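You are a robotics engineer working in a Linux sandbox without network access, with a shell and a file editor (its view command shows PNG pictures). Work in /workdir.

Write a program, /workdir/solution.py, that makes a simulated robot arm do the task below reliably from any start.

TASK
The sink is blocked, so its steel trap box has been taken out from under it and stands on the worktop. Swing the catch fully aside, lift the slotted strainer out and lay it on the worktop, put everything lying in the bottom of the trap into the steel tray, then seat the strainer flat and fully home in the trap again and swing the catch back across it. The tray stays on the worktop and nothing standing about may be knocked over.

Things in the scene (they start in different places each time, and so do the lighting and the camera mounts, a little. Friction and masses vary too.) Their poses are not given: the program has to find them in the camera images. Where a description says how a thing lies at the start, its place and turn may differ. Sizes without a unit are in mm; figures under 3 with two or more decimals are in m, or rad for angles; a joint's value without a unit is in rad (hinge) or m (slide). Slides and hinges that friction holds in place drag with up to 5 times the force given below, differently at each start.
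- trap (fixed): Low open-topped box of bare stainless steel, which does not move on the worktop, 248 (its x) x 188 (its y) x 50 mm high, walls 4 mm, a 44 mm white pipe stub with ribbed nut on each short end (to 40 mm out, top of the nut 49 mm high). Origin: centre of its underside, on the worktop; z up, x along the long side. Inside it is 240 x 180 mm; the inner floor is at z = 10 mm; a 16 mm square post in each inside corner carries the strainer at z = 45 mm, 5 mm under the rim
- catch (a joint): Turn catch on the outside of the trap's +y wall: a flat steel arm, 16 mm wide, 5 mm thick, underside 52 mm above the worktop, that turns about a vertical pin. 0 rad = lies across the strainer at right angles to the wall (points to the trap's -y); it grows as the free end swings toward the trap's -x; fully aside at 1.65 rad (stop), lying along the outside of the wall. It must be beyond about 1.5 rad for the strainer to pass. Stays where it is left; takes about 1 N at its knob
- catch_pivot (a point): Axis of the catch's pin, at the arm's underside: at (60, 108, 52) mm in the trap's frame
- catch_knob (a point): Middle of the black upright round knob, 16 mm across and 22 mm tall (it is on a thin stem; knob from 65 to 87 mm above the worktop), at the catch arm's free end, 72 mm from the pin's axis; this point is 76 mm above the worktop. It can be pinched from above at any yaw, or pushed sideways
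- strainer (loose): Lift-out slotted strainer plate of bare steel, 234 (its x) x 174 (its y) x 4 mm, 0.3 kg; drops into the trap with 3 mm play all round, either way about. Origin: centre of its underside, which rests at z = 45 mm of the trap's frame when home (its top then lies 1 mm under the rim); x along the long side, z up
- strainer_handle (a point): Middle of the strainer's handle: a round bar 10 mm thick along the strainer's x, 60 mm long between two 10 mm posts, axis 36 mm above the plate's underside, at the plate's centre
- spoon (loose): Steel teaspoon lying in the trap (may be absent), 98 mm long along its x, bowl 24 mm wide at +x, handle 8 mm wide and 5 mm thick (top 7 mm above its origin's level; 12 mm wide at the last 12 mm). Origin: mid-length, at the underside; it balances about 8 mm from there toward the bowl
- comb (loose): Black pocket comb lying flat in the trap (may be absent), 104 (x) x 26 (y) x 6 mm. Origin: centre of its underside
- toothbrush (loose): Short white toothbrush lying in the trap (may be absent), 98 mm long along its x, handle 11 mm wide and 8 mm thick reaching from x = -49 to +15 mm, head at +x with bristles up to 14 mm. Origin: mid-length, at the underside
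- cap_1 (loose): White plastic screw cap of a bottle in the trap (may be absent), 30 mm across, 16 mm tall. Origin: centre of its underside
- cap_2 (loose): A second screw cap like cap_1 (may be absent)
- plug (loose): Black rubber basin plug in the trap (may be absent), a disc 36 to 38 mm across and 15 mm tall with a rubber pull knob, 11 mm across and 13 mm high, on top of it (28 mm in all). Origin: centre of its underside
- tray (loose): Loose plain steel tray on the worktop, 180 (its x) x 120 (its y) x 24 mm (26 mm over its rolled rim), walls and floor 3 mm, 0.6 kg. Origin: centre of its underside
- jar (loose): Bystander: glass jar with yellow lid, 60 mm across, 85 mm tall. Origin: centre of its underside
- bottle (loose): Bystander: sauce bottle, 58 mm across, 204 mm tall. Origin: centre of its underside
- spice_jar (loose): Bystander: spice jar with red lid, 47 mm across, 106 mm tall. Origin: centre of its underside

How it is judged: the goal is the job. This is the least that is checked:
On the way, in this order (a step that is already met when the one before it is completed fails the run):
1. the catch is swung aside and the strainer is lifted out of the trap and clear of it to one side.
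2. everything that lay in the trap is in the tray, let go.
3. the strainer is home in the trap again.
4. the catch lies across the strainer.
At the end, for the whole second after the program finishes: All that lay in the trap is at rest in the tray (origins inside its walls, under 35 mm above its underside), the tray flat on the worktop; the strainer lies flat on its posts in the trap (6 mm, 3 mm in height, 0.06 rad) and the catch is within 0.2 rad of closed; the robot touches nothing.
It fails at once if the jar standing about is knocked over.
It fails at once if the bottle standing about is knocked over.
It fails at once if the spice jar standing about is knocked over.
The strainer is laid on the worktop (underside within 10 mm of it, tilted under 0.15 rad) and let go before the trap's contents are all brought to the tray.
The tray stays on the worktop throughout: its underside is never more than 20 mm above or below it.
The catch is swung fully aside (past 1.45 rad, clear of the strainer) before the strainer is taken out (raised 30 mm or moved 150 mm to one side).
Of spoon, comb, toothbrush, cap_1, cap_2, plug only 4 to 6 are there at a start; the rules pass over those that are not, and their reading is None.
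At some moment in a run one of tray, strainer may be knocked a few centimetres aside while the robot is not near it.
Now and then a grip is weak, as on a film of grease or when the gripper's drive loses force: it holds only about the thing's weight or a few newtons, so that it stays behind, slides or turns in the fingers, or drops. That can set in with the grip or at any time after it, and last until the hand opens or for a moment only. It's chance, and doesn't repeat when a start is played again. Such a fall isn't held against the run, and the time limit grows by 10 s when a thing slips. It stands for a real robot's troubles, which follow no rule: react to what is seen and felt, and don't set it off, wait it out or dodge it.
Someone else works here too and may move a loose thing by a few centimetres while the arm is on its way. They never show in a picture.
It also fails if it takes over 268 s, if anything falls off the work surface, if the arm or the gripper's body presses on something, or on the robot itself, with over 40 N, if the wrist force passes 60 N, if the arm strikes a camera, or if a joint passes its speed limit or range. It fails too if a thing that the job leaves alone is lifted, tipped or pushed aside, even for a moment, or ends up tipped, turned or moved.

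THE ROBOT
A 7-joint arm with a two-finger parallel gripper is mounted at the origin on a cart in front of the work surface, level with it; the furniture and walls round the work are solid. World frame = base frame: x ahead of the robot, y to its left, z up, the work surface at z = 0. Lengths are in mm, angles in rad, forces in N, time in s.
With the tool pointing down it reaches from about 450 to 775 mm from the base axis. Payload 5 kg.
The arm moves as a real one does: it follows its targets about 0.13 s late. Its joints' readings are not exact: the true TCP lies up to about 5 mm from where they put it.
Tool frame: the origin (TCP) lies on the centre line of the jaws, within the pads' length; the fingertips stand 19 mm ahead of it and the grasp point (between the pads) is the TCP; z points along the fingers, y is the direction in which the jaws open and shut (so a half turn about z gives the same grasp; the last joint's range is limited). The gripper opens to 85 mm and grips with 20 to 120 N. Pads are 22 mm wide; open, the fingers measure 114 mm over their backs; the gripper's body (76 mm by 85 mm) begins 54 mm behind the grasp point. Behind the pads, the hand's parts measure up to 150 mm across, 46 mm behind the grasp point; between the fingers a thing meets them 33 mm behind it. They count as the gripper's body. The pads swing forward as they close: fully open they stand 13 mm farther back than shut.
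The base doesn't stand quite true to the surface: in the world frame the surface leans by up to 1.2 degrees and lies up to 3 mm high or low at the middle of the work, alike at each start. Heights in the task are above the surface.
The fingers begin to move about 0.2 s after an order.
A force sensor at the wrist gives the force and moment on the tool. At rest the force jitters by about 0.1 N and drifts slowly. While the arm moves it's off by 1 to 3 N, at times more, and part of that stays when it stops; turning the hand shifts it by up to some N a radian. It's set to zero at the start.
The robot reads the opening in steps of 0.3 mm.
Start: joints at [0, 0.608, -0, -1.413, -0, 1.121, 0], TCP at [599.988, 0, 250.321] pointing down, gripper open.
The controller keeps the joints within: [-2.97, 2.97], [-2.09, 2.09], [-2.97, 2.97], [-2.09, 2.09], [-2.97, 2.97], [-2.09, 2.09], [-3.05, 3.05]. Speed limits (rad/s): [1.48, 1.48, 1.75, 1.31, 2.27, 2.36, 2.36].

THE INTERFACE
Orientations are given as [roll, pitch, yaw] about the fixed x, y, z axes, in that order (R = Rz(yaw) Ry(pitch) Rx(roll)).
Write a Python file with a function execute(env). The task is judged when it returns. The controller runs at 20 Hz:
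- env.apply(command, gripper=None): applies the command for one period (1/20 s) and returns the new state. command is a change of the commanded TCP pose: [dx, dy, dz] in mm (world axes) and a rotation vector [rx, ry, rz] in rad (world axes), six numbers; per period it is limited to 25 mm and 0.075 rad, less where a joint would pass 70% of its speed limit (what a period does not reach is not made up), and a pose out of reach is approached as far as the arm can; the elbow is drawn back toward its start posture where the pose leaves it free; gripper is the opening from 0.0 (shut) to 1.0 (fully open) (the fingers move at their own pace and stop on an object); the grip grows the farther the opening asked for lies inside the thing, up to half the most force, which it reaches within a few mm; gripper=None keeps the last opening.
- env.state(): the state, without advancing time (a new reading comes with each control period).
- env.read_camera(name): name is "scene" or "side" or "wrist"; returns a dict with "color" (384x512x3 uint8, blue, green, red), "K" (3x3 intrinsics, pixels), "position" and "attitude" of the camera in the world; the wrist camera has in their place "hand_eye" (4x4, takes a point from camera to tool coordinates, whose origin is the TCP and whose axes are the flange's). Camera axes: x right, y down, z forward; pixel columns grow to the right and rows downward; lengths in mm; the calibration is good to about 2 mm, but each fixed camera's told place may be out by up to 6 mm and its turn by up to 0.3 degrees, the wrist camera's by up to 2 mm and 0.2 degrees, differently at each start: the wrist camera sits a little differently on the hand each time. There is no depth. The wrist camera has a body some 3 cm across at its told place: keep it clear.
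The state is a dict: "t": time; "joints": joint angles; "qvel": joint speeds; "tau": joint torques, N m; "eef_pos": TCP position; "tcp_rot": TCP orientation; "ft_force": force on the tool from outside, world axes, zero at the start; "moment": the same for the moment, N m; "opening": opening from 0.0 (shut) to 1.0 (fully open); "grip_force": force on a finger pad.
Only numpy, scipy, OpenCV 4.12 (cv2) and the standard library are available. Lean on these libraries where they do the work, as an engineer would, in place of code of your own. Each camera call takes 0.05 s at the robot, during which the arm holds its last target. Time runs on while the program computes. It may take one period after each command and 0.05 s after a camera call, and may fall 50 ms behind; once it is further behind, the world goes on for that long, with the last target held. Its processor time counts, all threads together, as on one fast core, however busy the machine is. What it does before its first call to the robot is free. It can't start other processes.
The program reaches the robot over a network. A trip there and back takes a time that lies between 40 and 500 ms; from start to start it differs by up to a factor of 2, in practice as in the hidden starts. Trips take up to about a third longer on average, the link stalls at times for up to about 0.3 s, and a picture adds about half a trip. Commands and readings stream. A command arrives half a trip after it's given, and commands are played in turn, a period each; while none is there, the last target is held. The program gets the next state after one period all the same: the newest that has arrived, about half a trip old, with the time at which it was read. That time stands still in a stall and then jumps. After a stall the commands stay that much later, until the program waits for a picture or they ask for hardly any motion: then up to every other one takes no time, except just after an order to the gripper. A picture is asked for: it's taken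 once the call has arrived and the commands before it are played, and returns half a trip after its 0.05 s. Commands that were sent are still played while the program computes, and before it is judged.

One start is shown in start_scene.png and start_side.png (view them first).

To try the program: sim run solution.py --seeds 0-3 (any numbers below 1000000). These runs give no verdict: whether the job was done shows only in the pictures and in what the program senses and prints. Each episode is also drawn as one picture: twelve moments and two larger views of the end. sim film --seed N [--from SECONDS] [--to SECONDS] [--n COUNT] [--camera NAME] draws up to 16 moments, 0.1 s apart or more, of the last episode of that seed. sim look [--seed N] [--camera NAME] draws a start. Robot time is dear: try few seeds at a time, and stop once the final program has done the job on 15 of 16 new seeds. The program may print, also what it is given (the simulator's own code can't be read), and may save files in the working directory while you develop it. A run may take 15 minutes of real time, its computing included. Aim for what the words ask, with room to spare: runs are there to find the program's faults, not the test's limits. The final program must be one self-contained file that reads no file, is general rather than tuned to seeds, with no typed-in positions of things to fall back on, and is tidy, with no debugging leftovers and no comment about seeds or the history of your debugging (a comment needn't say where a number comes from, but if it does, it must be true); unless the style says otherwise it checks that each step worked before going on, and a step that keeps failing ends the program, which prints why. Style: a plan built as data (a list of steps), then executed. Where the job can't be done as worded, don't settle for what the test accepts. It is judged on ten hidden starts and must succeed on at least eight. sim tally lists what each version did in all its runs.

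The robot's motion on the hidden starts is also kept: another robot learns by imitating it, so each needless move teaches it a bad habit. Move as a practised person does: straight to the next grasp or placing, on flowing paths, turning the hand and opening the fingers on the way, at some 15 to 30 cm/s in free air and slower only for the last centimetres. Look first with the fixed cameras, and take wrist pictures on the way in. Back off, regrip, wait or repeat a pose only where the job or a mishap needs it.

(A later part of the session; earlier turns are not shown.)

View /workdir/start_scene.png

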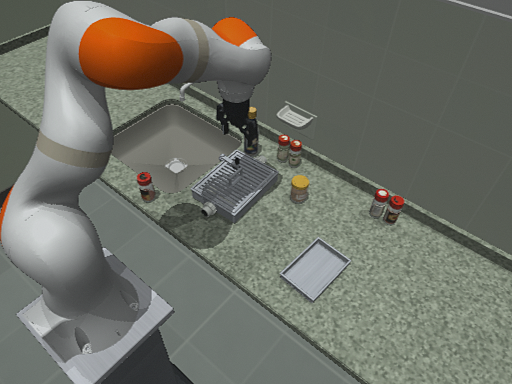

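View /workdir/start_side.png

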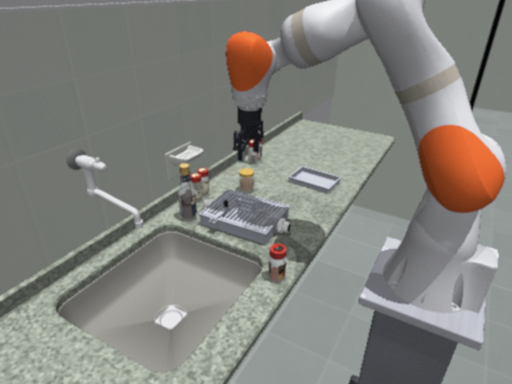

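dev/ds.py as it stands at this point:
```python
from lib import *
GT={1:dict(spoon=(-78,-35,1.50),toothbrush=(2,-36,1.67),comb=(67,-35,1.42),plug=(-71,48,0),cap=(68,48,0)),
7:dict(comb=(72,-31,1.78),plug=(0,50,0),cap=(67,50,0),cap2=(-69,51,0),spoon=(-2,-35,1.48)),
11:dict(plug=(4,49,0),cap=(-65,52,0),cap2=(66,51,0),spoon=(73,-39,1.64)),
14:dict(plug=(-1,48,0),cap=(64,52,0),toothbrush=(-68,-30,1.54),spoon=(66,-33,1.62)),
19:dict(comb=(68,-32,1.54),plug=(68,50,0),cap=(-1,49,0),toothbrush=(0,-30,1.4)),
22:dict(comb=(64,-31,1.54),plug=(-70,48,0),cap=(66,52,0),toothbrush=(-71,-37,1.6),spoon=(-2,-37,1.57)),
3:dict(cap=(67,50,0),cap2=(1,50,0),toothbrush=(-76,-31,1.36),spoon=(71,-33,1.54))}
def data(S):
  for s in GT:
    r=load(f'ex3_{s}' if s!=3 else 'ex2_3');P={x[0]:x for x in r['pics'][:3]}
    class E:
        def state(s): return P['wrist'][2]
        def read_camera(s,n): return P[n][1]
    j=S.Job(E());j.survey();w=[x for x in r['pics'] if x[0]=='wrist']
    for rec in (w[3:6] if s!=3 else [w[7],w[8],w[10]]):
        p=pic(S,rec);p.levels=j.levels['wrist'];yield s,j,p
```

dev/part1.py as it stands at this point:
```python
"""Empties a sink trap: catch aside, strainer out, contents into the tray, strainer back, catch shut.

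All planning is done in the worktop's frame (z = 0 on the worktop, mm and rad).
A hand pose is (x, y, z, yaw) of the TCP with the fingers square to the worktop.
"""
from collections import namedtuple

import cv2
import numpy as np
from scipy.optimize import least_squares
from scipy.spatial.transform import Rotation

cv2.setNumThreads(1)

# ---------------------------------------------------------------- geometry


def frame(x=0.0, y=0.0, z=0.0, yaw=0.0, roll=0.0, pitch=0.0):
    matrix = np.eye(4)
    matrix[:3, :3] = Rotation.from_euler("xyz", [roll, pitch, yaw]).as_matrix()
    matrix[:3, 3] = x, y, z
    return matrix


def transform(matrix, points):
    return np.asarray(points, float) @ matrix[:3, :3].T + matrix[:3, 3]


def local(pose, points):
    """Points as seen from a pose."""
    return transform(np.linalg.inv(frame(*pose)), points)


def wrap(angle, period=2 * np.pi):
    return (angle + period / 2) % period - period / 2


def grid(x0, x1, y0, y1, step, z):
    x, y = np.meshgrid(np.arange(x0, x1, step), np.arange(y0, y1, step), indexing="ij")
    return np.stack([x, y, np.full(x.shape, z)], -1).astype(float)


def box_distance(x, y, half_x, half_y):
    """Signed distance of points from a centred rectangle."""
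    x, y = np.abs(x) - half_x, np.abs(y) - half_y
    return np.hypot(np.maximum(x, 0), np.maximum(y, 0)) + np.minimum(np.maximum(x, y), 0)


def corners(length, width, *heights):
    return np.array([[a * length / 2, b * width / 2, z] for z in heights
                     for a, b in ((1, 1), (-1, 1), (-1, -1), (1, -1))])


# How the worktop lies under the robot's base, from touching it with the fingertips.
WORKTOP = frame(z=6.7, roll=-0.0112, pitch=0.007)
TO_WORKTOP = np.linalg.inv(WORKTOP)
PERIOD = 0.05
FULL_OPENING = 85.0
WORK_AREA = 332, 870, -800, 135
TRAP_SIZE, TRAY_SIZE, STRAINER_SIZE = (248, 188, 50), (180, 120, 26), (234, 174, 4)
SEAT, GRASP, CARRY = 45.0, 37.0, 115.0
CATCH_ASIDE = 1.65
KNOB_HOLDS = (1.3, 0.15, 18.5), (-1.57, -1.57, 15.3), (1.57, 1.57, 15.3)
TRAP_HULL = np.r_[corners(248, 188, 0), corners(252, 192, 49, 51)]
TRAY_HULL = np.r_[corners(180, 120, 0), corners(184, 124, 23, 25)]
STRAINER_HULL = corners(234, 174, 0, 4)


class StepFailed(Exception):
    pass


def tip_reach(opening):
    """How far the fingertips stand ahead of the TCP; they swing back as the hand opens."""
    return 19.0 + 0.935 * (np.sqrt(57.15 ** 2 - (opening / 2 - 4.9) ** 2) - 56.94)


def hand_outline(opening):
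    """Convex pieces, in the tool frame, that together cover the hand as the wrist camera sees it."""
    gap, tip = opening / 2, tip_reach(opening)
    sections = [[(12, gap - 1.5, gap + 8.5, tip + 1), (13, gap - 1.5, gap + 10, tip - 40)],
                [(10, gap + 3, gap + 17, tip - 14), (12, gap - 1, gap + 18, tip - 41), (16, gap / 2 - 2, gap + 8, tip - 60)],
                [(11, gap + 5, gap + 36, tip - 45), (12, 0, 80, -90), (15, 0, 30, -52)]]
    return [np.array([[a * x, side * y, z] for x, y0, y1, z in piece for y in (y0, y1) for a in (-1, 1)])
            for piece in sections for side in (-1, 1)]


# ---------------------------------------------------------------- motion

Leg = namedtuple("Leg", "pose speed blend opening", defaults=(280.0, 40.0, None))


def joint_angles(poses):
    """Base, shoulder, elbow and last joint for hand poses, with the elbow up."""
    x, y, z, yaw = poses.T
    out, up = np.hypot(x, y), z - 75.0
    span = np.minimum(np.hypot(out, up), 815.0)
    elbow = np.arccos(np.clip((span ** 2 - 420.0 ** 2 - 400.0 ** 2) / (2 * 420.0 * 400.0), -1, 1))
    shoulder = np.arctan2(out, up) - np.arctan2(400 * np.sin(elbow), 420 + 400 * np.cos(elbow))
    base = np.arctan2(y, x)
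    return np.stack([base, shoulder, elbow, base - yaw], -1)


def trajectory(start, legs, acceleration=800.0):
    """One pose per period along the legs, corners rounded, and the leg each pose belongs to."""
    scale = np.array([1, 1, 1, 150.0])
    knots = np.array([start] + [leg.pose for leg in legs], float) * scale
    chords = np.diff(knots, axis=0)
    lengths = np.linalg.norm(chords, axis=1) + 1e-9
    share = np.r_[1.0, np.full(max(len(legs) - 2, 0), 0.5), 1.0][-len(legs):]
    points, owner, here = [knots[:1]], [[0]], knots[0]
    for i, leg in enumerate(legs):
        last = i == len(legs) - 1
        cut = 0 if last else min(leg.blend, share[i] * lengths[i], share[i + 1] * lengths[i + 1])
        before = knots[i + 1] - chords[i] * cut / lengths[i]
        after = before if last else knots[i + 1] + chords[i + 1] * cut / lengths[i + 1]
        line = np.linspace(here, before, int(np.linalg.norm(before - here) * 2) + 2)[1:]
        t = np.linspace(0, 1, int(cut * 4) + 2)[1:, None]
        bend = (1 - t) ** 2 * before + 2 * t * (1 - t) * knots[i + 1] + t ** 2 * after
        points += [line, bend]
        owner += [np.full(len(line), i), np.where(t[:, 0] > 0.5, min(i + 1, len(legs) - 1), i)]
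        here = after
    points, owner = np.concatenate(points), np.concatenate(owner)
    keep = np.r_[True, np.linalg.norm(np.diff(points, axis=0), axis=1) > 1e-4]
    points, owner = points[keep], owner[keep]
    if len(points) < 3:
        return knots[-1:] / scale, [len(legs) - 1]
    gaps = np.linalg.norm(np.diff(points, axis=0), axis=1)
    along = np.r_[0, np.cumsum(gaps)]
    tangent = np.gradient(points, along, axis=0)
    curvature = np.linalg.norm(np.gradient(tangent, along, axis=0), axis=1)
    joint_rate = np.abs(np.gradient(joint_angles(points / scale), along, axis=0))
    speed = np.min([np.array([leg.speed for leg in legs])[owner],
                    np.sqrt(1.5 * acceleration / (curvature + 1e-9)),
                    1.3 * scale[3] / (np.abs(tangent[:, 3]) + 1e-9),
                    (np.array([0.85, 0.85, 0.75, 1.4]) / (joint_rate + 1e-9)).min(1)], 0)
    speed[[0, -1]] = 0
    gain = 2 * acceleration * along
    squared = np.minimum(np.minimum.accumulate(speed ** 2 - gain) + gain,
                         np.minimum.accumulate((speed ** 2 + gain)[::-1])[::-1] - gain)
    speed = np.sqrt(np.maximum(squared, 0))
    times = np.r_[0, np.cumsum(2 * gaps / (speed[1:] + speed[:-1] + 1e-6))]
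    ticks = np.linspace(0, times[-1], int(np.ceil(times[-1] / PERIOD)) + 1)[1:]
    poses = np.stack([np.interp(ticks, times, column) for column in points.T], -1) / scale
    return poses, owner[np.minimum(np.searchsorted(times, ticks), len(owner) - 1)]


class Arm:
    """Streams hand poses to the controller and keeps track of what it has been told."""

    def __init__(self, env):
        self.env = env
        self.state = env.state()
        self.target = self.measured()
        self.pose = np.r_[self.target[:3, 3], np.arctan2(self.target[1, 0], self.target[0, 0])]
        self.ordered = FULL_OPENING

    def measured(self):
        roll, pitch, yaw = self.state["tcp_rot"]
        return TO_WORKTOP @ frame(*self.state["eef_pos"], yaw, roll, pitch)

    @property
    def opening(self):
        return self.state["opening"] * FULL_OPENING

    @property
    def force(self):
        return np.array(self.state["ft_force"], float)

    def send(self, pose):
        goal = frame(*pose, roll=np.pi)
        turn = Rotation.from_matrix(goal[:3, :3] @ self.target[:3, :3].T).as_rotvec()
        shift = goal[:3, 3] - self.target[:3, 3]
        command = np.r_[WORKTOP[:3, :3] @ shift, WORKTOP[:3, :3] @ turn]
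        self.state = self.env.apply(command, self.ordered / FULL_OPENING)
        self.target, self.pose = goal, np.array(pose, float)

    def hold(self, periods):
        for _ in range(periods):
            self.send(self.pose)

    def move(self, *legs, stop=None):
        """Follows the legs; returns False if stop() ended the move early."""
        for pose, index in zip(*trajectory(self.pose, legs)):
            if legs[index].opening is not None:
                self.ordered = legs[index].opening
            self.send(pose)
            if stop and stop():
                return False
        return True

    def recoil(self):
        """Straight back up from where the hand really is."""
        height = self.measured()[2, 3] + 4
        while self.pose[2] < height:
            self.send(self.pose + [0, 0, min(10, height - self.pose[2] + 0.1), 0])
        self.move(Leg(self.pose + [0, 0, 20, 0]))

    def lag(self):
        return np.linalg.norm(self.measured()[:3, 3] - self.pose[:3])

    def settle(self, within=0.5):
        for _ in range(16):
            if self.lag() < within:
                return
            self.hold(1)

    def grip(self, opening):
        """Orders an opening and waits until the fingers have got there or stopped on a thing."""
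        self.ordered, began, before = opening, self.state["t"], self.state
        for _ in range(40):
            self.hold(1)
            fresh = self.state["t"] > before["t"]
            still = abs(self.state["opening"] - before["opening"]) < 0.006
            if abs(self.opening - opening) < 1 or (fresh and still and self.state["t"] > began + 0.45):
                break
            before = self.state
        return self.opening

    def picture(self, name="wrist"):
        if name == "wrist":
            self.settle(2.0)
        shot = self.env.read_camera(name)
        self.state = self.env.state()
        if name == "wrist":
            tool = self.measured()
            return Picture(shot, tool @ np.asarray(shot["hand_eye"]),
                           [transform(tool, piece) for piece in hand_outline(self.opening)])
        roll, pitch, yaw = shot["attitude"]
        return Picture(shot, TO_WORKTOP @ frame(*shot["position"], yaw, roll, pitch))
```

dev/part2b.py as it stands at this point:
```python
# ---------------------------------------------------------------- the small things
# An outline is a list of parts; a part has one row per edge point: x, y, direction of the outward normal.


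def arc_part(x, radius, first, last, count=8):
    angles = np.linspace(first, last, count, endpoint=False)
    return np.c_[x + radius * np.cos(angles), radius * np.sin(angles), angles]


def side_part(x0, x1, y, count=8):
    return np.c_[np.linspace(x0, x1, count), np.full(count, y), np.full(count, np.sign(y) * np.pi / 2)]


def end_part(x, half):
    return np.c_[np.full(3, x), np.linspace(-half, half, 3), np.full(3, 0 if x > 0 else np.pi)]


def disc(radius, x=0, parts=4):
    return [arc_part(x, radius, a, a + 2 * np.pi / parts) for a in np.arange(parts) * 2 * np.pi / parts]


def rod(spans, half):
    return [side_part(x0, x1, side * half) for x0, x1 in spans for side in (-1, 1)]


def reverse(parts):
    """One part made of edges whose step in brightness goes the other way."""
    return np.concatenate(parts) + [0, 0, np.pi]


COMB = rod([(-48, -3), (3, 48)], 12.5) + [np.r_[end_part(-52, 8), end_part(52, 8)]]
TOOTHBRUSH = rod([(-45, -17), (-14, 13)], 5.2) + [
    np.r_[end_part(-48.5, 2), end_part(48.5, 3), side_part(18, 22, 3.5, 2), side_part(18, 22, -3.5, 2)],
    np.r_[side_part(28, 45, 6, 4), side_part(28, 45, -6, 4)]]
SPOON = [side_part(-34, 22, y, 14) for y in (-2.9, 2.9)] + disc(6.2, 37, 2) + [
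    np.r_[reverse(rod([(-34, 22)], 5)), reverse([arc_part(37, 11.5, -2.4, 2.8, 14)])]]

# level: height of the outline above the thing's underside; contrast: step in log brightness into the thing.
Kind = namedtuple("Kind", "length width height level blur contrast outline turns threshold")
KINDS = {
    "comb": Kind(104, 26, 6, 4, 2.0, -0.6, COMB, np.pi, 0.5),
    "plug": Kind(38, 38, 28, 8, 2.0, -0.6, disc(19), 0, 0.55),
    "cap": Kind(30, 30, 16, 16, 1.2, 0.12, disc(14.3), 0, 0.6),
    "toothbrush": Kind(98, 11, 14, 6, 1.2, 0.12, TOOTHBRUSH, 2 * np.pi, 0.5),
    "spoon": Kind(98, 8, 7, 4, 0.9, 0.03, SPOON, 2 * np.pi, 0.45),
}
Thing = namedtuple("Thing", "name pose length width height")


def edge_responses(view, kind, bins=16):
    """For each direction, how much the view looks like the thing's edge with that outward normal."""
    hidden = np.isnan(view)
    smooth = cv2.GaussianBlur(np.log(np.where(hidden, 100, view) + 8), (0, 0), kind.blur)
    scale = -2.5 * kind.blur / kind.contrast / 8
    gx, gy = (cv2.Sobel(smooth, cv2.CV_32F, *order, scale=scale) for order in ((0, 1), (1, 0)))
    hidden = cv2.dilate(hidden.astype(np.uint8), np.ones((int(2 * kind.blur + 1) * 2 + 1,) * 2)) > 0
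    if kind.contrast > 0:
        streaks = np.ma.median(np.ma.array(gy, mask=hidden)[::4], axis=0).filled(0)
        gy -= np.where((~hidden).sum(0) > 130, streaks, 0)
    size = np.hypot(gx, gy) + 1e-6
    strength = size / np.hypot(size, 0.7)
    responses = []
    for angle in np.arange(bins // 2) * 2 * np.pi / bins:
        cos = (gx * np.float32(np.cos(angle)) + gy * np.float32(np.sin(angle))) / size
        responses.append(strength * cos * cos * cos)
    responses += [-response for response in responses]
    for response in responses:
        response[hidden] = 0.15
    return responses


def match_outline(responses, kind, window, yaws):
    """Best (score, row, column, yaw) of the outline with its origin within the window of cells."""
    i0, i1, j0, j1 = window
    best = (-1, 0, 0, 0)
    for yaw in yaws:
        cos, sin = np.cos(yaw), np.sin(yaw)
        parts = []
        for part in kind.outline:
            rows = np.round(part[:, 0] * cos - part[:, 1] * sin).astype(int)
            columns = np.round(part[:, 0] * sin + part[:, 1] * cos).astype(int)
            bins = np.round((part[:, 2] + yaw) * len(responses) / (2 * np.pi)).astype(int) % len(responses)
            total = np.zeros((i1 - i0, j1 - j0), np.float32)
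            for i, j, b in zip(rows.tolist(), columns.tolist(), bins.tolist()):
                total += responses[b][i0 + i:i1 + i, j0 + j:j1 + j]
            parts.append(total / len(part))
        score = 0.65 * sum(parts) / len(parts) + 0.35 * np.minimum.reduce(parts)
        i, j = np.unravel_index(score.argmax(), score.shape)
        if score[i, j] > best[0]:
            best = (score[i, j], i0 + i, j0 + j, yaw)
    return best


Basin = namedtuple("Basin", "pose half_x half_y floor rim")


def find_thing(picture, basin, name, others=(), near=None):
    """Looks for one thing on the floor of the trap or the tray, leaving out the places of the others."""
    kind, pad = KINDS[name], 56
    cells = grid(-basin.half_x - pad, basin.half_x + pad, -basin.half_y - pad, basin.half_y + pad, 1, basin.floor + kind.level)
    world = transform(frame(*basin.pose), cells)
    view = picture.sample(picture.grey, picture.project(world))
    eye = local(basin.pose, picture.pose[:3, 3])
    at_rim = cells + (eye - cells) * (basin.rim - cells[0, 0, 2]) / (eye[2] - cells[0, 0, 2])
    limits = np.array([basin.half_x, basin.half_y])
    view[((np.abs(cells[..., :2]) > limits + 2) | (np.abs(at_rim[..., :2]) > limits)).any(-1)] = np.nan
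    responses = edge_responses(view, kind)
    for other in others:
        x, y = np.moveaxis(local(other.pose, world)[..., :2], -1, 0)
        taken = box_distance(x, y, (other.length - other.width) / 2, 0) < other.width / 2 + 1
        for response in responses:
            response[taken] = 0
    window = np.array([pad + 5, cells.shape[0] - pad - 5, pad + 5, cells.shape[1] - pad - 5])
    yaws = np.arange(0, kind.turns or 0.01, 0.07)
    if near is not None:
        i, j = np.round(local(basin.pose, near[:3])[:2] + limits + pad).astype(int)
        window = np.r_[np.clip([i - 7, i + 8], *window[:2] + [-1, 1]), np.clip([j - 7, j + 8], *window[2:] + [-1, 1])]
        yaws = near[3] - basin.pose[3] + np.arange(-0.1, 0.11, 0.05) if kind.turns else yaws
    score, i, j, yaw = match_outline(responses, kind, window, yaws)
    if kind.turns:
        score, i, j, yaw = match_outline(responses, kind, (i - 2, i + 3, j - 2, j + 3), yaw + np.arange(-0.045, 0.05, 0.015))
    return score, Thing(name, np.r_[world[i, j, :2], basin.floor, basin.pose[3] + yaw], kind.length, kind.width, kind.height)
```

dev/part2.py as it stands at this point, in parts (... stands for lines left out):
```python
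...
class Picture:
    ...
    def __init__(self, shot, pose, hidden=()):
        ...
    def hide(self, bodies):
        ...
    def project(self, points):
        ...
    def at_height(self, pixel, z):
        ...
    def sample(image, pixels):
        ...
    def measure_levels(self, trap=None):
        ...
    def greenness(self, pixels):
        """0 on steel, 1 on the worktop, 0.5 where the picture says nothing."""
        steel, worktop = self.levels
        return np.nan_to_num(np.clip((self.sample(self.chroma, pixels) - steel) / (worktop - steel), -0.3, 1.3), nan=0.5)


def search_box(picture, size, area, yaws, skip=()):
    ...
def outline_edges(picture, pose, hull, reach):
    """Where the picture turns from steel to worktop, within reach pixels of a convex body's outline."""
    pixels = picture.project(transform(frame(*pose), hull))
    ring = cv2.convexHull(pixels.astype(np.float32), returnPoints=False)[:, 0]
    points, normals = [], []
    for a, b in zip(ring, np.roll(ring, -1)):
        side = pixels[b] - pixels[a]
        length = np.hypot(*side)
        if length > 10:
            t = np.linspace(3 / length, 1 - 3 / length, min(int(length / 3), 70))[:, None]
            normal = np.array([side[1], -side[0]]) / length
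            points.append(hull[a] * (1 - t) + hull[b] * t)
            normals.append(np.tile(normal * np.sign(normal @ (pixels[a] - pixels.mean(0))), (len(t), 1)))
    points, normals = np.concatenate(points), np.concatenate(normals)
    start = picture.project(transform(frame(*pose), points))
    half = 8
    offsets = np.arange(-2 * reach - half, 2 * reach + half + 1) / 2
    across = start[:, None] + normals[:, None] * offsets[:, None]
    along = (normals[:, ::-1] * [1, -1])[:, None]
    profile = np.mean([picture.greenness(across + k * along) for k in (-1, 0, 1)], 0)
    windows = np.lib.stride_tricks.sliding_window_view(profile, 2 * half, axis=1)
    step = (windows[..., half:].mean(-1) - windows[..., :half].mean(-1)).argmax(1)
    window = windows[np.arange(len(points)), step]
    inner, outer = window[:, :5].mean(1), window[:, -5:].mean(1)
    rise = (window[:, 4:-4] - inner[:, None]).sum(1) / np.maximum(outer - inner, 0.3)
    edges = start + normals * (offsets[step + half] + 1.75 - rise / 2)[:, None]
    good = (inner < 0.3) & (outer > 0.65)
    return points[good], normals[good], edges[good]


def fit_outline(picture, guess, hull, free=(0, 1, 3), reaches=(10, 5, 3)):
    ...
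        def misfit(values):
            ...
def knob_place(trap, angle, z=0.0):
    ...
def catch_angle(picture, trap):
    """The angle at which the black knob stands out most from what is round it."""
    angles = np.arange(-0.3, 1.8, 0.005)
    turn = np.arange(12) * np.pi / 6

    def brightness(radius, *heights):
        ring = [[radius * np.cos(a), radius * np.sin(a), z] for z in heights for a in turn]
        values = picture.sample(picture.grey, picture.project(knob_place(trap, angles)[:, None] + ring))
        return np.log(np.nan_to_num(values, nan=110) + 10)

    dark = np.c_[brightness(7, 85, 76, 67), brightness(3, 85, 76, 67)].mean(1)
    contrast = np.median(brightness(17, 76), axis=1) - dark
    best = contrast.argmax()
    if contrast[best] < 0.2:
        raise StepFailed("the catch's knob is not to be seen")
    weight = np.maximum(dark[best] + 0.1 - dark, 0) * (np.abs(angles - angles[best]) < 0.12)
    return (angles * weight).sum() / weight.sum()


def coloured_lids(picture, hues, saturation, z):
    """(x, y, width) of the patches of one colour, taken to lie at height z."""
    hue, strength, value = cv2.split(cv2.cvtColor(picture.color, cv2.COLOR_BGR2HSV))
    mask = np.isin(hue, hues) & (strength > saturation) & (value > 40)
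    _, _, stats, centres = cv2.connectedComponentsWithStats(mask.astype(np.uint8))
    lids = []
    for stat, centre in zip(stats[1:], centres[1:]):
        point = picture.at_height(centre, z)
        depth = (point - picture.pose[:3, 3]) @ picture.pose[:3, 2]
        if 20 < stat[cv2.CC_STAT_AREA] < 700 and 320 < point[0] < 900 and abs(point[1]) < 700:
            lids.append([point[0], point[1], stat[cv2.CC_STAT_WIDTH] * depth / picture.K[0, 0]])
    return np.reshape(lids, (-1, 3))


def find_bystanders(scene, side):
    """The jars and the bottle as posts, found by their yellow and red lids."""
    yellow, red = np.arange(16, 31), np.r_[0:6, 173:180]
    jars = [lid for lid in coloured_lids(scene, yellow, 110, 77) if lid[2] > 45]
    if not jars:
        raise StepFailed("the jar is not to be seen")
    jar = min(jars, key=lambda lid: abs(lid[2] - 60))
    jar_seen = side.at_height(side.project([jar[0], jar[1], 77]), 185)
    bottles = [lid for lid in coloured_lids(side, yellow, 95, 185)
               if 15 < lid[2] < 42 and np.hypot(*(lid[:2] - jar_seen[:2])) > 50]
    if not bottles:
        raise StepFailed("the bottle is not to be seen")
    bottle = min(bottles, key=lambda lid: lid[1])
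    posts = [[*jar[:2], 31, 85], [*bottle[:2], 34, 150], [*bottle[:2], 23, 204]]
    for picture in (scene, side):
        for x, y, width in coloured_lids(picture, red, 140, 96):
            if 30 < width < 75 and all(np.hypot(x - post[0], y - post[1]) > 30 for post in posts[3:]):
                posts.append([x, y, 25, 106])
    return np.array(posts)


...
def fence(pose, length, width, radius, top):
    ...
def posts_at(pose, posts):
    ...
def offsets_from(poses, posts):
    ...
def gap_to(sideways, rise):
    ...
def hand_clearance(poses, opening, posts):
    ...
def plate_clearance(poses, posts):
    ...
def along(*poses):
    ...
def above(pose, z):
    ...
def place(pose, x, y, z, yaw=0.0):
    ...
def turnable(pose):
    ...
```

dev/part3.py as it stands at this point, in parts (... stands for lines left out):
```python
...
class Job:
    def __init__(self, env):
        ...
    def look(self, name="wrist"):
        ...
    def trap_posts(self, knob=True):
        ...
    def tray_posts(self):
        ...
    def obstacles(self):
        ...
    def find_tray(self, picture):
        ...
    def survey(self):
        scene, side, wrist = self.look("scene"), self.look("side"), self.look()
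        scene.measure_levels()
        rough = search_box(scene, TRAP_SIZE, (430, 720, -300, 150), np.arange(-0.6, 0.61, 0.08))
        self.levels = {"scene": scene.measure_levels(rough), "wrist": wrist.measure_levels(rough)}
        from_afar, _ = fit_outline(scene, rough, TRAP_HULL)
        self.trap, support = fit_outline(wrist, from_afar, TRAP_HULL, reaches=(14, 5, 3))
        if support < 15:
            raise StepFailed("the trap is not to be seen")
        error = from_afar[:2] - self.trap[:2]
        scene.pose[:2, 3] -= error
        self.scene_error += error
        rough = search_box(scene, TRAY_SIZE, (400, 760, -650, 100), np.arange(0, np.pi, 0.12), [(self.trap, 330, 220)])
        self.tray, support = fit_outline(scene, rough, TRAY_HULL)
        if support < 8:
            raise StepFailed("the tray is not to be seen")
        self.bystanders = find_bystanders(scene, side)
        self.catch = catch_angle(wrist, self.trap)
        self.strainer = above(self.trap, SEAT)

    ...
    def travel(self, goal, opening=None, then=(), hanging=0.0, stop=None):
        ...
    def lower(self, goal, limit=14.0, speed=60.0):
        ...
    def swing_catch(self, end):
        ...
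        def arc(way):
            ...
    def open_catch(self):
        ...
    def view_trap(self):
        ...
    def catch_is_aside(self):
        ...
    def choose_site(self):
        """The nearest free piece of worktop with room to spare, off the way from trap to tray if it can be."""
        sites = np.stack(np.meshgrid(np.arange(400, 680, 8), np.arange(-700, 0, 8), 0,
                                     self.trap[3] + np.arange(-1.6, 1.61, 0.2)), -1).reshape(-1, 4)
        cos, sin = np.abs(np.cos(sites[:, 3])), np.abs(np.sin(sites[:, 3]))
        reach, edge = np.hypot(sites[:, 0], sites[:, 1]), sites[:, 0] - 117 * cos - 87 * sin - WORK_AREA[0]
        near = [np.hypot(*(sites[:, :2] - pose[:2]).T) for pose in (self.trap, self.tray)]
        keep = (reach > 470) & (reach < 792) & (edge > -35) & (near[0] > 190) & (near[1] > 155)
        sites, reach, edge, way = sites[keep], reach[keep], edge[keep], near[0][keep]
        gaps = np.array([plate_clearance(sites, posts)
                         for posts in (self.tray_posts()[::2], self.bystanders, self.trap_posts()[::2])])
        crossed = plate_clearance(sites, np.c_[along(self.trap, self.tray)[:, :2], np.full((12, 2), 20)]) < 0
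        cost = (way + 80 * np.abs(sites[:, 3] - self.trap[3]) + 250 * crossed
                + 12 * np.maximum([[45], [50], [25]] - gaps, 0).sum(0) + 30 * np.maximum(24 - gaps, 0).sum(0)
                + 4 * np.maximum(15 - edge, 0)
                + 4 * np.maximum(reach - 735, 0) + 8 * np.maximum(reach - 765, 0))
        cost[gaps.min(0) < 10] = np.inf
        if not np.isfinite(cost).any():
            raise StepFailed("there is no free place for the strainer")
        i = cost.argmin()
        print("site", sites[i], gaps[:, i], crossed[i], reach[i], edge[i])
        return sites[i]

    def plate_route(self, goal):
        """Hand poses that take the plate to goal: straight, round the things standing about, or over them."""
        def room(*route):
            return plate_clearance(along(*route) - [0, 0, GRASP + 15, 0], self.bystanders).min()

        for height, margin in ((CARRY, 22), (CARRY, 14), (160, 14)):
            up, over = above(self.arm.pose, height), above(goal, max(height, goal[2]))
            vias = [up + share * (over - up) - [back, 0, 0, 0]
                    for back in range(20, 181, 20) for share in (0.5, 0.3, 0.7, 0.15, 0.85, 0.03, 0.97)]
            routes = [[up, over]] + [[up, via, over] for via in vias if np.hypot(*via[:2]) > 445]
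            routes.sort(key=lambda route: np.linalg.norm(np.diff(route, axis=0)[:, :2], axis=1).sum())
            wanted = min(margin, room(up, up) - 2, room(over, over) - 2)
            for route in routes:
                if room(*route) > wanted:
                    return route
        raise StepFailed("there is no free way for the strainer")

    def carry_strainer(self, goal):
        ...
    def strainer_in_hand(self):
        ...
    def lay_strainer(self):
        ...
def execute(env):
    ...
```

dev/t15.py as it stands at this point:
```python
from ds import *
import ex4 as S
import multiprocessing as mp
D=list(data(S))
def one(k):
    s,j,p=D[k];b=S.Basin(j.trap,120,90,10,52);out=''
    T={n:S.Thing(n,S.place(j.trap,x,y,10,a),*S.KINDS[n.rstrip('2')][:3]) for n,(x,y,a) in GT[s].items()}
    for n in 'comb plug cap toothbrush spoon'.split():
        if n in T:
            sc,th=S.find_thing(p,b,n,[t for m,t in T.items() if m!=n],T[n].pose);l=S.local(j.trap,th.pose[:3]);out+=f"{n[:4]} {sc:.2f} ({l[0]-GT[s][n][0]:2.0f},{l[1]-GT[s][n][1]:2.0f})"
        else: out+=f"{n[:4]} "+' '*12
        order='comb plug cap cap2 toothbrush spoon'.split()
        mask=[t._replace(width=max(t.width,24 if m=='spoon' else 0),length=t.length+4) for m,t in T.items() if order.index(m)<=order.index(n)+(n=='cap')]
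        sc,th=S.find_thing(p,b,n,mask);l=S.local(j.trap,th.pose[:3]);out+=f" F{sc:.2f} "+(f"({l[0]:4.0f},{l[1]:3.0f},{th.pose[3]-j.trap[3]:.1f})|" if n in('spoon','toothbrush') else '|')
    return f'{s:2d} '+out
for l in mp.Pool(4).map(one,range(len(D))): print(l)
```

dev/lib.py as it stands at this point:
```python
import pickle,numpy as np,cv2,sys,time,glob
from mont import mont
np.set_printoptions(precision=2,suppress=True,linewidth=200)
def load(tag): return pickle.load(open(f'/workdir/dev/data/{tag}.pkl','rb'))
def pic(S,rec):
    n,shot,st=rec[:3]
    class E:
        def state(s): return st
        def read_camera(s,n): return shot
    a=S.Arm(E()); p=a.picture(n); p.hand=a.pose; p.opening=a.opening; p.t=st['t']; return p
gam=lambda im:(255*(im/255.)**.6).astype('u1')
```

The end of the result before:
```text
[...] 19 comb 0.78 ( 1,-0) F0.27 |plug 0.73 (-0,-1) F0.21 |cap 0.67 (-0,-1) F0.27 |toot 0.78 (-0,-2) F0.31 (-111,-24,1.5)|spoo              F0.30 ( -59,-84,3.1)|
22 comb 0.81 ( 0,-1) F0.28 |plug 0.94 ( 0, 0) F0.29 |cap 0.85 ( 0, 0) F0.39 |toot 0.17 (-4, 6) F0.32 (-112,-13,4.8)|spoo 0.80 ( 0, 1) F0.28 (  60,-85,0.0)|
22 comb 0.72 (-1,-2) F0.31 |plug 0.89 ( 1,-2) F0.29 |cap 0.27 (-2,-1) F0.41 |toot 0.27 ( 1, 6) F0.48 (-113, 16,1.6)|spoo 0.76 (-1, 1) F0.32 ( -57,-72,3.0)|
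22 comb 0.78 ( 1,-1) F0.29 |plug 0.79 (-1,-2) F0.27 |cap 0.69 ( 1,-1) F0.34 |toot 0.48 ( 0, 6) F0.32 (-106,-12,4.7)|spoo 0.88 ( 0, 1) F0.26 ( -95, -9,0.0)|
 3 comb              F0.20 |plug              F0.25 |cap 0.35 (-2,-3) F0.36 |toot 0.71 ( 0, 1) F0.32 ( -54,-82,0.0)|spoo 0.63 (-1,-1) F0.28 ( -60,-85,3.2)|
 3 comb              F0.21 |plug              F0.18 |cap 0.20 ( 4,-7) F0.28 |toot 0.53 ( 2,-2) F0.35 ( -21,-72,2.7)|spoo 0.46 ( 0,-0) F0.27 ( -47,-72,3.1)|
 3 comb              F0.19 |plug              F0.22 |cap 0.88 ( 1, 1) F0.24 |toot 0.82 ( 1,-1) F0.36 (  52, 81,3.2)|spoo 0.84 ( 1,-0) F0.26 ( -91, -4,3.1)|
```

```bash
cd /workdir; cat > solution.py <<'E'
"""Empties a sink trap: catch aside, strainer out, contents into the tray, strainer home, catch across.

Everything is planned in the worktop's frame (z = 0 on the worktop; mm and rad). A pose is
(x, y, z, yaw), with (roll, pitch) added for a tilted thing. The hand always points straight at the
worktop; its jaws open along its y and its camera looks ahead along its x. PLAN, at the end of the
file, lists the steps.
"""
from collections import namedtuple

import cv2
import numpy as np
from scipy.optimize import differential_evolution, least_squares
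from scipy.spatial import ConvexHull
from scipy.spatial.transform import Rotation

cv2.setNumThreads(1)


class StepFailed(Exception):
    pass


# ---------------------------------------------------------------- geometry


def frame(x=0.0, y=0.0, z=0.0, yaw=0.0, roll=0.0, pitch=0.0):
    matrix = np.eye(4)
    matrix[:3, :3] = Rotation.from_euler("xyz", [roll, pitch, yaw]).as_matrix()
    matrix[:3, 3] = x, y, z
    return matrix


def transform(matrix, points):
    return np.asarray(points, float) @ matrix[:3, :3].T + matrix[:3, 3]


def world(pose, points):
    return transform(frame(*pose), points)


def local(pose, points):
    return transform(np.linalg.inv(frame(*pose)), points)


def place(pose, x, y, z, yaw=0.0):
    """The pose that has these coordinates in the frame of another pose."""
    return np.r_[world(pose, [x, y, z]), pose[3] + yaw]


def relative(pose, other):
    """The inverse of place()."""
    return np.r_[local(pose, other[:3]), other[3] - pose[3]]


def above(pose, z):
    return np.array([pose[0], pose[1], z, pose[3]])


def along(*poses):
    return np.concatenate([np.linspace(a, b, 14) for a, b in zip(poses, poses[1:])])


def wrap(angle, period=2 * np.pi):
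    return (angle + period / 2) % period - period / 2


def grid(x0, x1, y0, y1, step, z):
    x, y = np.meshgrid(np.arange(x0, x1, step), np.arange(y0, y1, step), indexing="ij")
    return np.stack([x, y, np.full(x.shape, z)], -1).astype(float)


def box_distance(x, y, half_x, half_y):
    """Signed distance of points from a centred rectangle."""
    x, y = np.abs(x) - half_x, np.abs(y) - half_y
    return np.hypot(np.maximum(x, 0), np.maximum(y, 0)) + np.minimum(np.maximum(x, y), 0)


def corners(length, width, *heights):
    return np.array([[a * length / 2, b * width / 2, z] for z in heights
                     for a, b in ((1, 1), (-1, 1), (-1, -1), (1, -1))])


# ---------------------------------------------------------------- the workplace and its things

# How the worktop lies under the robot's base, measured by touching it with the fingertips.
WORKTOP = frame(z=6.4, roll=-0.0112, pitch=0.007)
TO_WORKTOP = np.linalg.inv(WORKTOP)
FRONT_EDGE, BACK_EDGE, SINK_EDGE = 332.0, 875.0, 150.0

TRAP_SIZE, TRAY_SIZE, STRAINER_SIZE = (248, 188, 50), (180, 120, 26), (234, 174, 4)
TRAP_HULL = np.r_[corners(248, 188, 0), corners(252, 192, 49, 51)]
TRAY_HULL = np.r_[corners(180, 120, 0), corners(184, 124, 23, 25)]
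STRAINER_HULL = corners(234, 174, 0, 4)
SEAT = 45.0  # height of the strainer's underside when it is home
BAR = 36.0  # height of the handle's axis over that underside
BAR_GRIP = np.array([5.0, 0.0, 3.0])  # TCP from the handle's middle; keeps the plate's front edge in view

CATCH_SHUT, CATCH_ASIDE = 0.03, 1.64
# Ways to hold the knob: loosely, turning with the catch, or, where that has no room, pinched without turning.
KnobHold = namedtuple("KnobHold", "yaw_shut yaw_aside opening overshoot")
KNOB_HOLDS = KnobHold(1.3, 0.15, 18.5, 0.035), KnobHold(1.57, 1.57, 15.3, 0.07), KnobHold(-1.57, -1.57, 15.3, 0.07)

# A flat place that small things can lie on: half sizes inside, heights of floor and rim.
Basin = namedtuple("Basin", "pose half_x half_y floor rim")
Thing = namedtuple("Thing", "name pose length width height")

# Where each thing goes, in the tray's frame; the long ones lie along its x.
SLOTS = {"plug": [(62, 0)], "cap": [(49, 35), (49, -35)],
         "comb": [(-28, 0)], "toothbrush": [(-28, -30)], "spoon": [(-28, 31)]}


def knob_place(trap, angle, z=0.0):
    angle = np.asarray(angle, float)
    return world(trap, np.stack([60 - 72 * np.sin(angle), 108 - 72 * np.cos(angle), z + 0 * angle], -1))


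# ---------------------------------------------------------------- motion

PERIOD, FULL_OPENING, REACH = 0.05, 85.0, 806.0
Leg = namedtuple("Leg", "pose speed blend opening", defaults=(280.0, 40.0, None))


def tip_reach(opening):
    """How far the fingertips stand ahead of the TCP; they swing back as the hand opens."""
    return 19.0 + 0.935 * (np.sqrt(57.15 ** 2 - (opening / 2 - 4.9) ** 2) - 56.94)


def joint_angles(poses):
    """Base, shoulder, elbow and last joint for hand poses."""
    x, y, z, yaw = np.atleast_2d(poses).T
    out, up = np.hypot(x, y), z - 72.0
    span = np.minimum(np.hypot(out, up), 815.0)
    elbow = np.arccos(np.clip((span ** 2 - 420.0 ** 2 - 400.0 ** 2) / (2 * 420.0 * 400.0), -1, 1))
    shoulder = np.arctan2(out, up) - np.arctan2(400 * np.sin(elbow), 420 + 400 * np.cos(elbow))
    base = np.arctan2(y, x)
    return np.stack([base, shoulder, elbow, base - yaw], -1)


def within_reach(pose):
    """The pose, moved toward or away from the base as far as the arm needs."""
    out, far = np.hypot(pose[0], pose[1]), np.sqrt(REACH ** 2 - (pose[2] - 72.0) ** 2)
    return np.r_[pose[:2] * np.clip(out, 430.0, far) / out, pose[2:]]


def turns_of(pose, step):
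    """The pose turned by each multiple of step that the last joint allows."""
    base = np.arctan2(pose[1], pose[0])
    yaws = pose[3] + step * np.arange(np.ceil((base - 2.8 - pose[3]) / step), (base + 2.8 - pose[3]) / step)
    return np.c_[np.tile(pose[:3], (len(yaws), 1)), yaws]


def nearest_turn(pose, yaw):
    """Of the two ways round that give the same grasp, the one nearer to yaw."""
    return min(turns_of(pose, np.pi), key=lambda turned: abs(turned[3] - yaw))


def rounded_path(knots, legs):
    """Closely spaced points along the legs with the corners rounded, and the leg each belongs to."""
    chords = np.diff(knots, axis=0)
    lengths = np.linalg.norm(chords, axis=1) + 1e-9
    room = lengths / 2
    room[[0, -1]] = 0.9 * lengths[[0, -1]]
    points, owner, here = [knots[:1]], [[0]], knots[0]
    for i, leg in enumerate(legs):
        following = min(i + 1, len(legs) - 1)
        cut = min(leg.blend, room[i], room[following]) if following > i else 0
        before = knots[i + 1] - chords[i] * cut / lengths[i]
        after = knots[i + 1] + chords[following] * cut / lengths[following]
        line = np.linspace(here, before, int(np.linalg.norm(before - here) * 2) + 2)[1:]
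        t = np.linspace(0, 1, int(cut * 4) + 2)[1:, None]
        points += [line, (1 - t) ** 2 * before + 2 * t * (1 - t) * knots[i + 1] + t ** 2 * after]
        owner += [np.full(len(line), i), np.where(t[:, 0] > 0.5, following, i)]
        here = after
    points, owner = np.concatenate(points), np.concatenate(owner)
    distinct = np.r_[True, np.linalg.norm(np.diff(points, axis=0), axis=1) > 1e-4]
    return points[distinct], owner[distinct]


def trajectory(start, legs, acceleration=800.0):
    """One pose per period along the legs, within the joints' speeds, and the leg each belongs to."""
    scale = np.array([1, 1, 1, 150.0])
    points, owner = rounded_path(np.array([start] + [leg.pose for leg in legs], float) * scale, legs)
    if len(points) < 3:
        return [legs[-1].pose], [len(legs) - 1]
    gaps = np.linalg.norm(np.diff(points, axis=0), axis=1)
    distance = np.r_[0, np.cumsum(gaps)]
    tangent = np.gradient(points, distance, axis=0)
    curvature = np.linalg.norm(np.gradient(tangent, distance, axis=0), axis=1)
    joint_rate = np.abs(np.gradient(joint_angles(points / scale), distance, axis=0))
    speed = np.min([np.array([leg.speed for leg in legs])[owner],
                    np.sqrt(1.5 * acceleration / (curvature + 1e-9)),
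                    1.35 * scale[3] / (np.abs(tangent[:, 3]) + 1e-9),
                    (np.array([0.85, 0.85, 0.75, 1.4]) / (joint_rate + 1e-9)).min(1)], 0)
    speed[[0, -1]] = 0
    gain = 2 * acceleration * distance
    speed = np.sqrt(np.minimum(np.minimum.accumulate(speed ** 2 - gain) + gain,
                               np.minimum.accumulate((speed ** 2 + gain)[::-1])[::-1] - gain).clip(0))
    times = np.r_[0, np.cumsum(2 * gaps / (speed[1:] + speed[:-1] + 1e-6))]
    ticks = np.linspace(0, times[-1], int(np.ceil(times[-1] / PERIOD)) + 1)[1:]
    poses = np.stack([np.interp(ticks, times, column) for column in points.T], -1) / scale
    return poses, owner[np.minimum(np.searchsorted(times, ticks), len(owner) - 1)]


class Arm:
    """Streams hand poses to the controller and keeps track of what it has been told."""

    def __init__(self, env):
        self.env = env
        self.state = env.state()
        self.target = self.measured()
        self.pose = np.r_[self.target[:3, 3], np.arctan2(self.target[1, 0], self.target[0, 0])]
        self.ordered = FULL_OPENING

    def measured(self):
        roll, pitch, yaw = self.state["tcp_rot"]
        return TO_WORKTOP @ frame(*self.state["eef_pos"], yaw, roll, pitch)

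    @property
    def opening(self):
        return self.state["opening"] * FULL_OPENING

    @property
    def force(self):
        return np.array(self.state["ft_force"], float)

    def holding(self):
        return self.ordered == 0 and self.opening > 2.5

    def empty(self):
        return not self.holding()

    def send(self, pose):
        goal = frame(*pose, roll=np.pi)
        turn = Rotation.from_matrix(goal[:3, :3] @ self.target[:3, :3].T).as_rotvec()
        shift = goal[:3, 3] - self.target[:3, 3]
        command = np.r_[WORKTOP[:3, :3] @ shift, WORKTOP[:3, :3] @ turn]
        self.state = self.env.apply(command, self.ordered / FULL_OPENING)
        self.target, self.pose = goal, np.array(pose, float)

    def move(self, *legs, stop=None):
        """Follows the legs in one motion; returns False if stop() ended it early."""
        for pose, index in zip(*trajectory(self.pose, legs)):
            if legs[index].opening is not None:
                self.ordered = legs[index].opening
            self.send(pose)
            if stop and stop():
                return False
        return True

    def lower(self, goal, speed=60.0, limit=14.0, opening=None):
        """Down to the goal, slowly at the end. Backs off and returns False if something is in the way."""
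        rest = self.force
        legs = [Leg(above(goal, goal[2] + rise), pace, 20, opening) for rise, pace in ((30, 220), (12, 160))
                if self.pose[2] > goal[2] + rise + 5]
        if self.move(*legs, Leg(goal, speed, 0, opening), stop=lambda: np.linalg.norm(self.force - rest) > limit):
            return True
        clear = self.measured()[2, 3] + 4
        while self.pose[2] < clear:
            self.send(above(self.pose, min(self.pose[2] + 9, clear)))
        return False

    def settle(self, within):
        for _ in range(20):
            if np.linalg.norm(self.measured()[:3, 3] - self.pose[:3]) < within:
                return
            self.send(self.pose)

    def grip(self, opening):
        """Orders an opening and waits until the fingers have got there or stopped on a thing."""
        start, began = self.opening, self.state["t"]
        self.ordered = opening
        for _ in range(40):
            before, then = self.opening, self.state["t"]
            self.send(self.pose)
            under_way = abs(self.opening - start) > 2 or self.state["t"] > began + 0.7
            stopped = self.state["t"] > then + 0.03 and abs(self.opening - before) < 0.5
            if abs(self.opening - opening) < 1 or (under_way and stopped):
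                break
        return self.opening

    def picture(self, name):
        if name == "wrist":
            self.settle(3.0)
        shot = self.env.read_camera(name)
        self.state = self.env.state()
        if name != "wrist":
            roll, pitch, yaw = shot["attitude"]
            return Picture(shot, TO_WORKTOP @ frame(*shot["position"], yaw, roll, pitch))
        tool = self.measured()
        picture = Picture(shot, tool @ np.asarray(shot["hand_eye"]))
        picture.hide(transform(tool, piece) for piece in hand_pieces(self.opening))
        return picture


def hand_pieces(opening):
    """Convex pieces, in the tool frame, that together cover the hand as the wrist camera sees it."""
    gap, tip = opening / 2, tip_reach(opening)
    pad = [(12, gap - 1.5, gap + 8.5, tip + 1), (13, gap - 1.5, gap + 10, tip - 40)]
    finger = [(10, gap + 3, gap + 17, tip - 14), (12, gap - 1, gap + 18, tip - 41), (16, gap / 2 - 2, gap + 8, tip - 60)]
    links = [(11, gap + 5, gap + 36, tip - 45), (12, 0, 80, -90), (15, 0, 30, -52)]
    return [np.array([[a * x, side * y, z] for x, y0, y1, z in piece for y in (y0, y1) for a in (-1, 1)])
            for piece in (pad, finger, links) for side in (-1, 1)]


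# ---------------------------------------------------------------- seeing the large things


class Picture:
    """A camera image with its pose. Chroma (greenness) tells steel from worktop in light and shade alike."""

    def __init__(self, shot, pose):
        self.color, self.K, self.pose = shot["color"], np.asarray(shot["K"], float), pose
        linear = self.color.astype(np.float32)
        self.grey = cv2.transform(linear, np.full((1, 3), 1 / 3))
        self.chroma = cv2.transform(cv2.log(linear + 4), np.array([[-0.65, 1.0, -0.35]]))
        self.chroma[self.grey < 28] = np.nan
        self.levels = None

    def cover(self, bodies):
        """The pixels that convex bodies take up."""
        mask = np.zeros(self.grey.shape, np.uint8)
        for body in bodies:
            pixels = np.clip(np.round(self.project(body)), -5000, 5000).astype(np.int32)
            cv2.fillConvexPoly(mask, cv2.convexHull(pixels), 1)
        return mask > 0

    def hide(self, bodies):
        mask = self.cover(bodies)
        self.grey[mask] = self.chroma[mask] = np.nan

    def project(self, points):
        rays = (np.asarray(points, float) - self.pose[:3, 3]) @ (self.pose[:3, :3] @ self.K.T)
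        return rays[..., :2] / np.maximum(rays[..., 2:], 1.0)

    def at_height(self, pixel, z):
        ray = self.pose[:3, :3] @ np.linalg.solve(self.K, [pixel[0], pixel[1], 1.0])
        return self.pose[:3, 3] + ray * (z - self.pose[2, 3]) / ray[2]

    @staticmethod
    def sample(image, pixels):
        return cv2.remap(image, pixels.astype(np.float32), None, cv2.INTER_LINEAR,
                         borderMode=cv2.BORDER_CONSTANT, borderValue=np.nan)

    def plan_view(self, image, corner, shape):
        """The image on a level plane in 1 mm cells: rows along the corner pose's x, columns along its y."""
        homography = self.K @ (np.linalg.inv(self.pose) @ frame(*corner))[:3, [1, 0, 3]]
        return cv2.warpPerspective(image, homography, shape[::-1], flags=cv2.INTER_LINEAR | cv2.WARP_INVERSE_MAP,
                                   borderValue=np.nan)

    def measure_levels(self, trap=None):
        """Chroma of the steel (read off the trap once that is found) and of the worktop."""
        ground = grid(FRONT_EDGE + 20, BACK_EDGE - 20, -750, SINK_EDGE - 10, 6, 0)
        worktop = np.nanpercentile(self.sample(self.chroma, self.project(ground)), 70)
        steel = worktop - 0.06
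        if trap is not None:
            steel = np.nanmedian(self.sample(self.chroma, self.project(world(trap, grid(-90, 90, -70, 70, 4, 50)))))
        self.levels = steel, worktop
        return self.levels

    def greenness(self, pixels):
        """0 on steel, 1 on the worktop, 0.5 where the picture says nothing."""
        steel, worktop = self.levels
        share = (self.sample(self.chroma, pixels) - steel) / (worktop - steel)
        return np.nan_to_num(np.clip(share, -0.3, 1.3), nan=0.5)


def search_box(picture, size, area, yaws, skip=()):
    """Rough pose of a steel box: the best rectangle of steel ringed by worktop, centred within the area."""
    cell = 4
    radius = int((np.hypot(*size[:2]) / 2 + 35) / cell)
    ground = grid(*np.add(area, np.array([-1, 1, -1, 1]) * radius * cell), cell, size[2] / 2)
    steel = 1 - np.clip(picture.greenness(picture.project(ground)), 0, 1)
    steel[(ground[..., 1] > SINK_EDGE + 10) | (ground[..., 0] < FRONT_EDGE)] = 0.3
    for pose, length, width in skip:
        steel[(np.abs(local(pose, ground)[..., :2]) < [length / 2, width / 2]).all(-1)] = 0.3
    x, y = np.mgrid[-radius:radius + 1, -radius:radius + 1] * cell
    best, pose = -np.inf, None
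    for yaw in yaws:
        cos, sin = np.cos(yaw), np.sin(yaw)
        outside = box_distance(x * cos + y * sin, y * cos - x * sin, size[0] / 2, size[1] / 2)
        edge, ring = np.abs(outside + 8) < 8, np.abs(outside - 0.3 * size[2] - 8) < 8
        body = (outside < 0) / np.sum(outside < 0) + edge / edge.sum()
        score = cv2.matchTemplate(steel, np.float32(body / 2 - ring / ring.sum()), cv2.TM_CCORR)
        if score.max() > best:
            i, j = np.unravel_index(score.argmax(), score.shape)
            best, pose = score.max(), np.r_[ground[i + radius, j + radius, :2], 0, yaw]
    return pose


def outline_edges(picture, pose, hull, reach):
    """Where the picture turns from steel to worktop, within reach pixels of a convex body's outline."""
    pixels = picture.project(world(pose, hull))
    ring = cv2.convexHull(pixels.astype(np.float32), returnPoints=False)[:, 0]
    points, normals = [], []
    for a, b in zip(ring, np.roll(ring, -1)):
        side = pixels[b] - pixels[a]
        length = np.hypot(*side)
        if length > 10:
            t = np.linspace(3 / length, 1 - 3 / length, min(int(length / 3), 70))[:, None]
            normal = np.array([side[1], -side[0]]) / length
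            points.append(hull[a] * (1 - t) + hull[b] * t)
            normals.append(np.tile(normal * np.sign(normal @ (pixels[a] - pixels.mean(0))), (len(t), 1)))
    points, normals = np.concatenate(points), np.concatenate(normals)
    start, half = picture.project(world(pose, points)), 8
    offsets = np.arange(-2 * reach - half, 2 * reach + half + 1) / 2
    across = start[:, None] + normals[:, None] * offsets[:, None]
    sideways = (normals[:, ::-1] * [1, -1])[:, None]
    profile = np.mean([picture.greenness(across + k * sideways) for k in (-1, 0, 1)], 0)
    windows = np.lib.stride_tricks.sliding_window_view(profile, 2 * half, axis=1)
    step = (windows[..., half:].mean(-1) - windows[..., :half].mean(-1)).argmax(1)
    window = windows[np.arange(len(points)), step]
    inner, outer = window[:, :5].mean(1), window[:, -5:].mean(1)
    rise = (window[:, 4:-4] - inner[:, None]).sum(1) / np.maximum(outer - inner, 0.3)
    edges = start + normals * (offsets[step + half] + 1.75 - rise / 2)[:, None]
    good = (inner < 0.3) & (outer > 0.65)
    return points[good], normals[good], edges[good]


def fit_outline(picture, guess, hull, slack=(10, 10, 0, 0.05), reaches=(10, 5, 3)):
    """Refines the coordinates that have slack. Also returns how many edge points fix the weaker direction."""
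    guess, free = np.array(guess, float), np.flatnonzero(slack)
    pose, slack = guess.copy(), np.array(slack)[free]
    for reach in reaches:
        points, normals, edges = outline_edges(picture, pose, hull, reach)

        def misfit(values):
            pose[free] = values
            return np.r_[((picture.project(world(pose, points)) - edges) * normals).sum(1),
                         (values - guess[free]) / slack]

        fit = least_squares(misfit, pose[free], loss="soft_l1" if reach > 4 else "cauchy", f_scale=0.5,
                            x_scale=slack, max_nfev=15, xtol=1e-6, ftol=1e-3)
        pose[free] = fit.x
    agreeing = normals[np.abs(fit.fun[:len(normals)]) < 1.2]
    return pose, np.linalg.eigvalsh(agreeing.T @ agreeing)[0]


def find_box(picture, last, size, hull, skip):
    """A steel box on the worktop that may have been pushed a little from its last pose; None if not seen."""
    area = np.repeat(last[:2], 2) + [-64, 65, -64, 65]
    rough = search_box(picture, size, area, last[3] + np.arange(-0.48, 0.49, 0.08), skip)
    pose, support = fit_outline(picture, rough, hull)
    return pose if support > 8 else None


def catch_angle(picture, trap):
    """The angle at which the black knob stands out most from what is round it."""
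    angles = np.arange(-0.3, 1.8, 0.005)

    def brightness(radius, *heights):
        ring = [[radius * np.cos(a), radius * np.sin(a), z] for z in heights for a in np.arange(12) * np.pi / 6]
        values = picture.sample(picture.grey, picture.project(knob_place(trap, angles)[:, None] + ring))
        return np.log(np.nan_to_num(values, nan=110) + 10)

    knob = np.c_[brightness(7, 85, 76, 67), brightness(3, 85, 76, 67)].mean(1)
    contrast = np.median(brightness(17, 76), axis=1) - knob
    best = contrast.argmax()
    if contrast[best] < 0.2:
        raise StepFailed("the catch's knob is not to be seen")
    weight = np.maximum(knob[best] + 0.1 - knob, 0) * (np.abs(angles - angles[best]) < 0.12)
    return (angles * weight).sum() / weight.sum()


def coloured_lids(picture, hues, saturation, z):
    """(x, y, width) of the patches of one colour, taken to lie at height z."""
    hue, strength, value = cv2.split(cv2.cvtColor(picture.color, cv2.COLOR_BGR2HSV))
    mask = np.isin(hue, hues) & (strength > saturation) & (value > 40)
    _, _, stats, centres = cv2.connectedComponentsWithStats(mask.astype(np.uint8))
    lids = []
    for stat, centre in zip(stats[1:], centres[1:]):
        point = picture.at_height(centre, z)
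        depth = (point - picture.pose[:3, 3]) @ picture.pose[:3, 2]
        if 20 < stat[cv2.CC_STAT_AREA] < 700 and FRONT_EDGE < point[0] < BACK_EDGE and abs(point[1]) < 700:
            lids.append(np.r_[point[:2], stat[cv2.CC_STAT_WIDTH] * depth / picture.K[0, 0]])
    return lids


def find_bystanders(scene, side):
    """The jars and the bottle as posts, found by their yellow and red lids."""
    yellow, red = np.arange(16, 31), np.r_[0:6, 173:180]
    jars = [lid for lid in coloured_lids(scene, yellow, 110, 77) if lid[2] > 45]
    if not jars:
        raise StepFailed("the jar is not to be seen")
    jar = min(jars, key=lambda lid: abs(lid[2] - 60))
    jar_as_bottle = side.at_height(side.project([jar[0], jar[1], 77]), 185)
    bottles = [lid for lid in coloured_lids(side, yellow, 95, 185)
               if 15 < lid[2] < 42 and np.hypot(*(lid[:2] - jar_as_bottle[:2])) > 50]
    if not bottles:
        raise StepFailed("the bottle is not to be seen")
    bottle = min(bottles, key=lambda lid: lid[1])
    posts = [[*jar[:2], 31, 85], [*bottle[:2], 34, 150], [*bottle[:2], 23, 204]]
    for picture in (scene, side):
        for x, y, width in coloured_lids(picture, red, 140, 96):
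            if 30 < width < 75 and all(np.hypot(x - post[0], y - post[1]) > 30 for post in posts[3:]):
                posts.append([x, y, 25, 106])
    return np.array(posts)


def resting_pose(x, y, yaw, posts):
    """How the strainer comes to lie at this place, on the worktop and on whatever posts are under it."""
    points = local((x, y, 0, yaw), posts[:, [0, 1, 3]])
    points = np.r_[points[(np.abs(points[:, :2]) < [118, 88]).all(1)], corners(236, 176, 0), [[0, 0, -50]]]
    faces = ConvexHull(points).equations
    nx, ny, nz, offset = min(faces[faces[:, 2] > 0.3], key=lambda face: -face[3] / face[2])
    return np.array([x, y, -offset / nz, yaw, -np.arcsin(ny), np.arctan2(nx, nz)])


def find_fallen_strainer(picture, guess, posts):
    """The resting pose that best accounts for the steel in a picture from which all else has been hidden."""
    steel, worktop = picture.levels
    known = ~np.isnan(picture.chroma)
    share = cv2.blur(np.where(known, (picture.chroma - steel) / (worktop - steel), 1).astype(np.float32), (3, 3))
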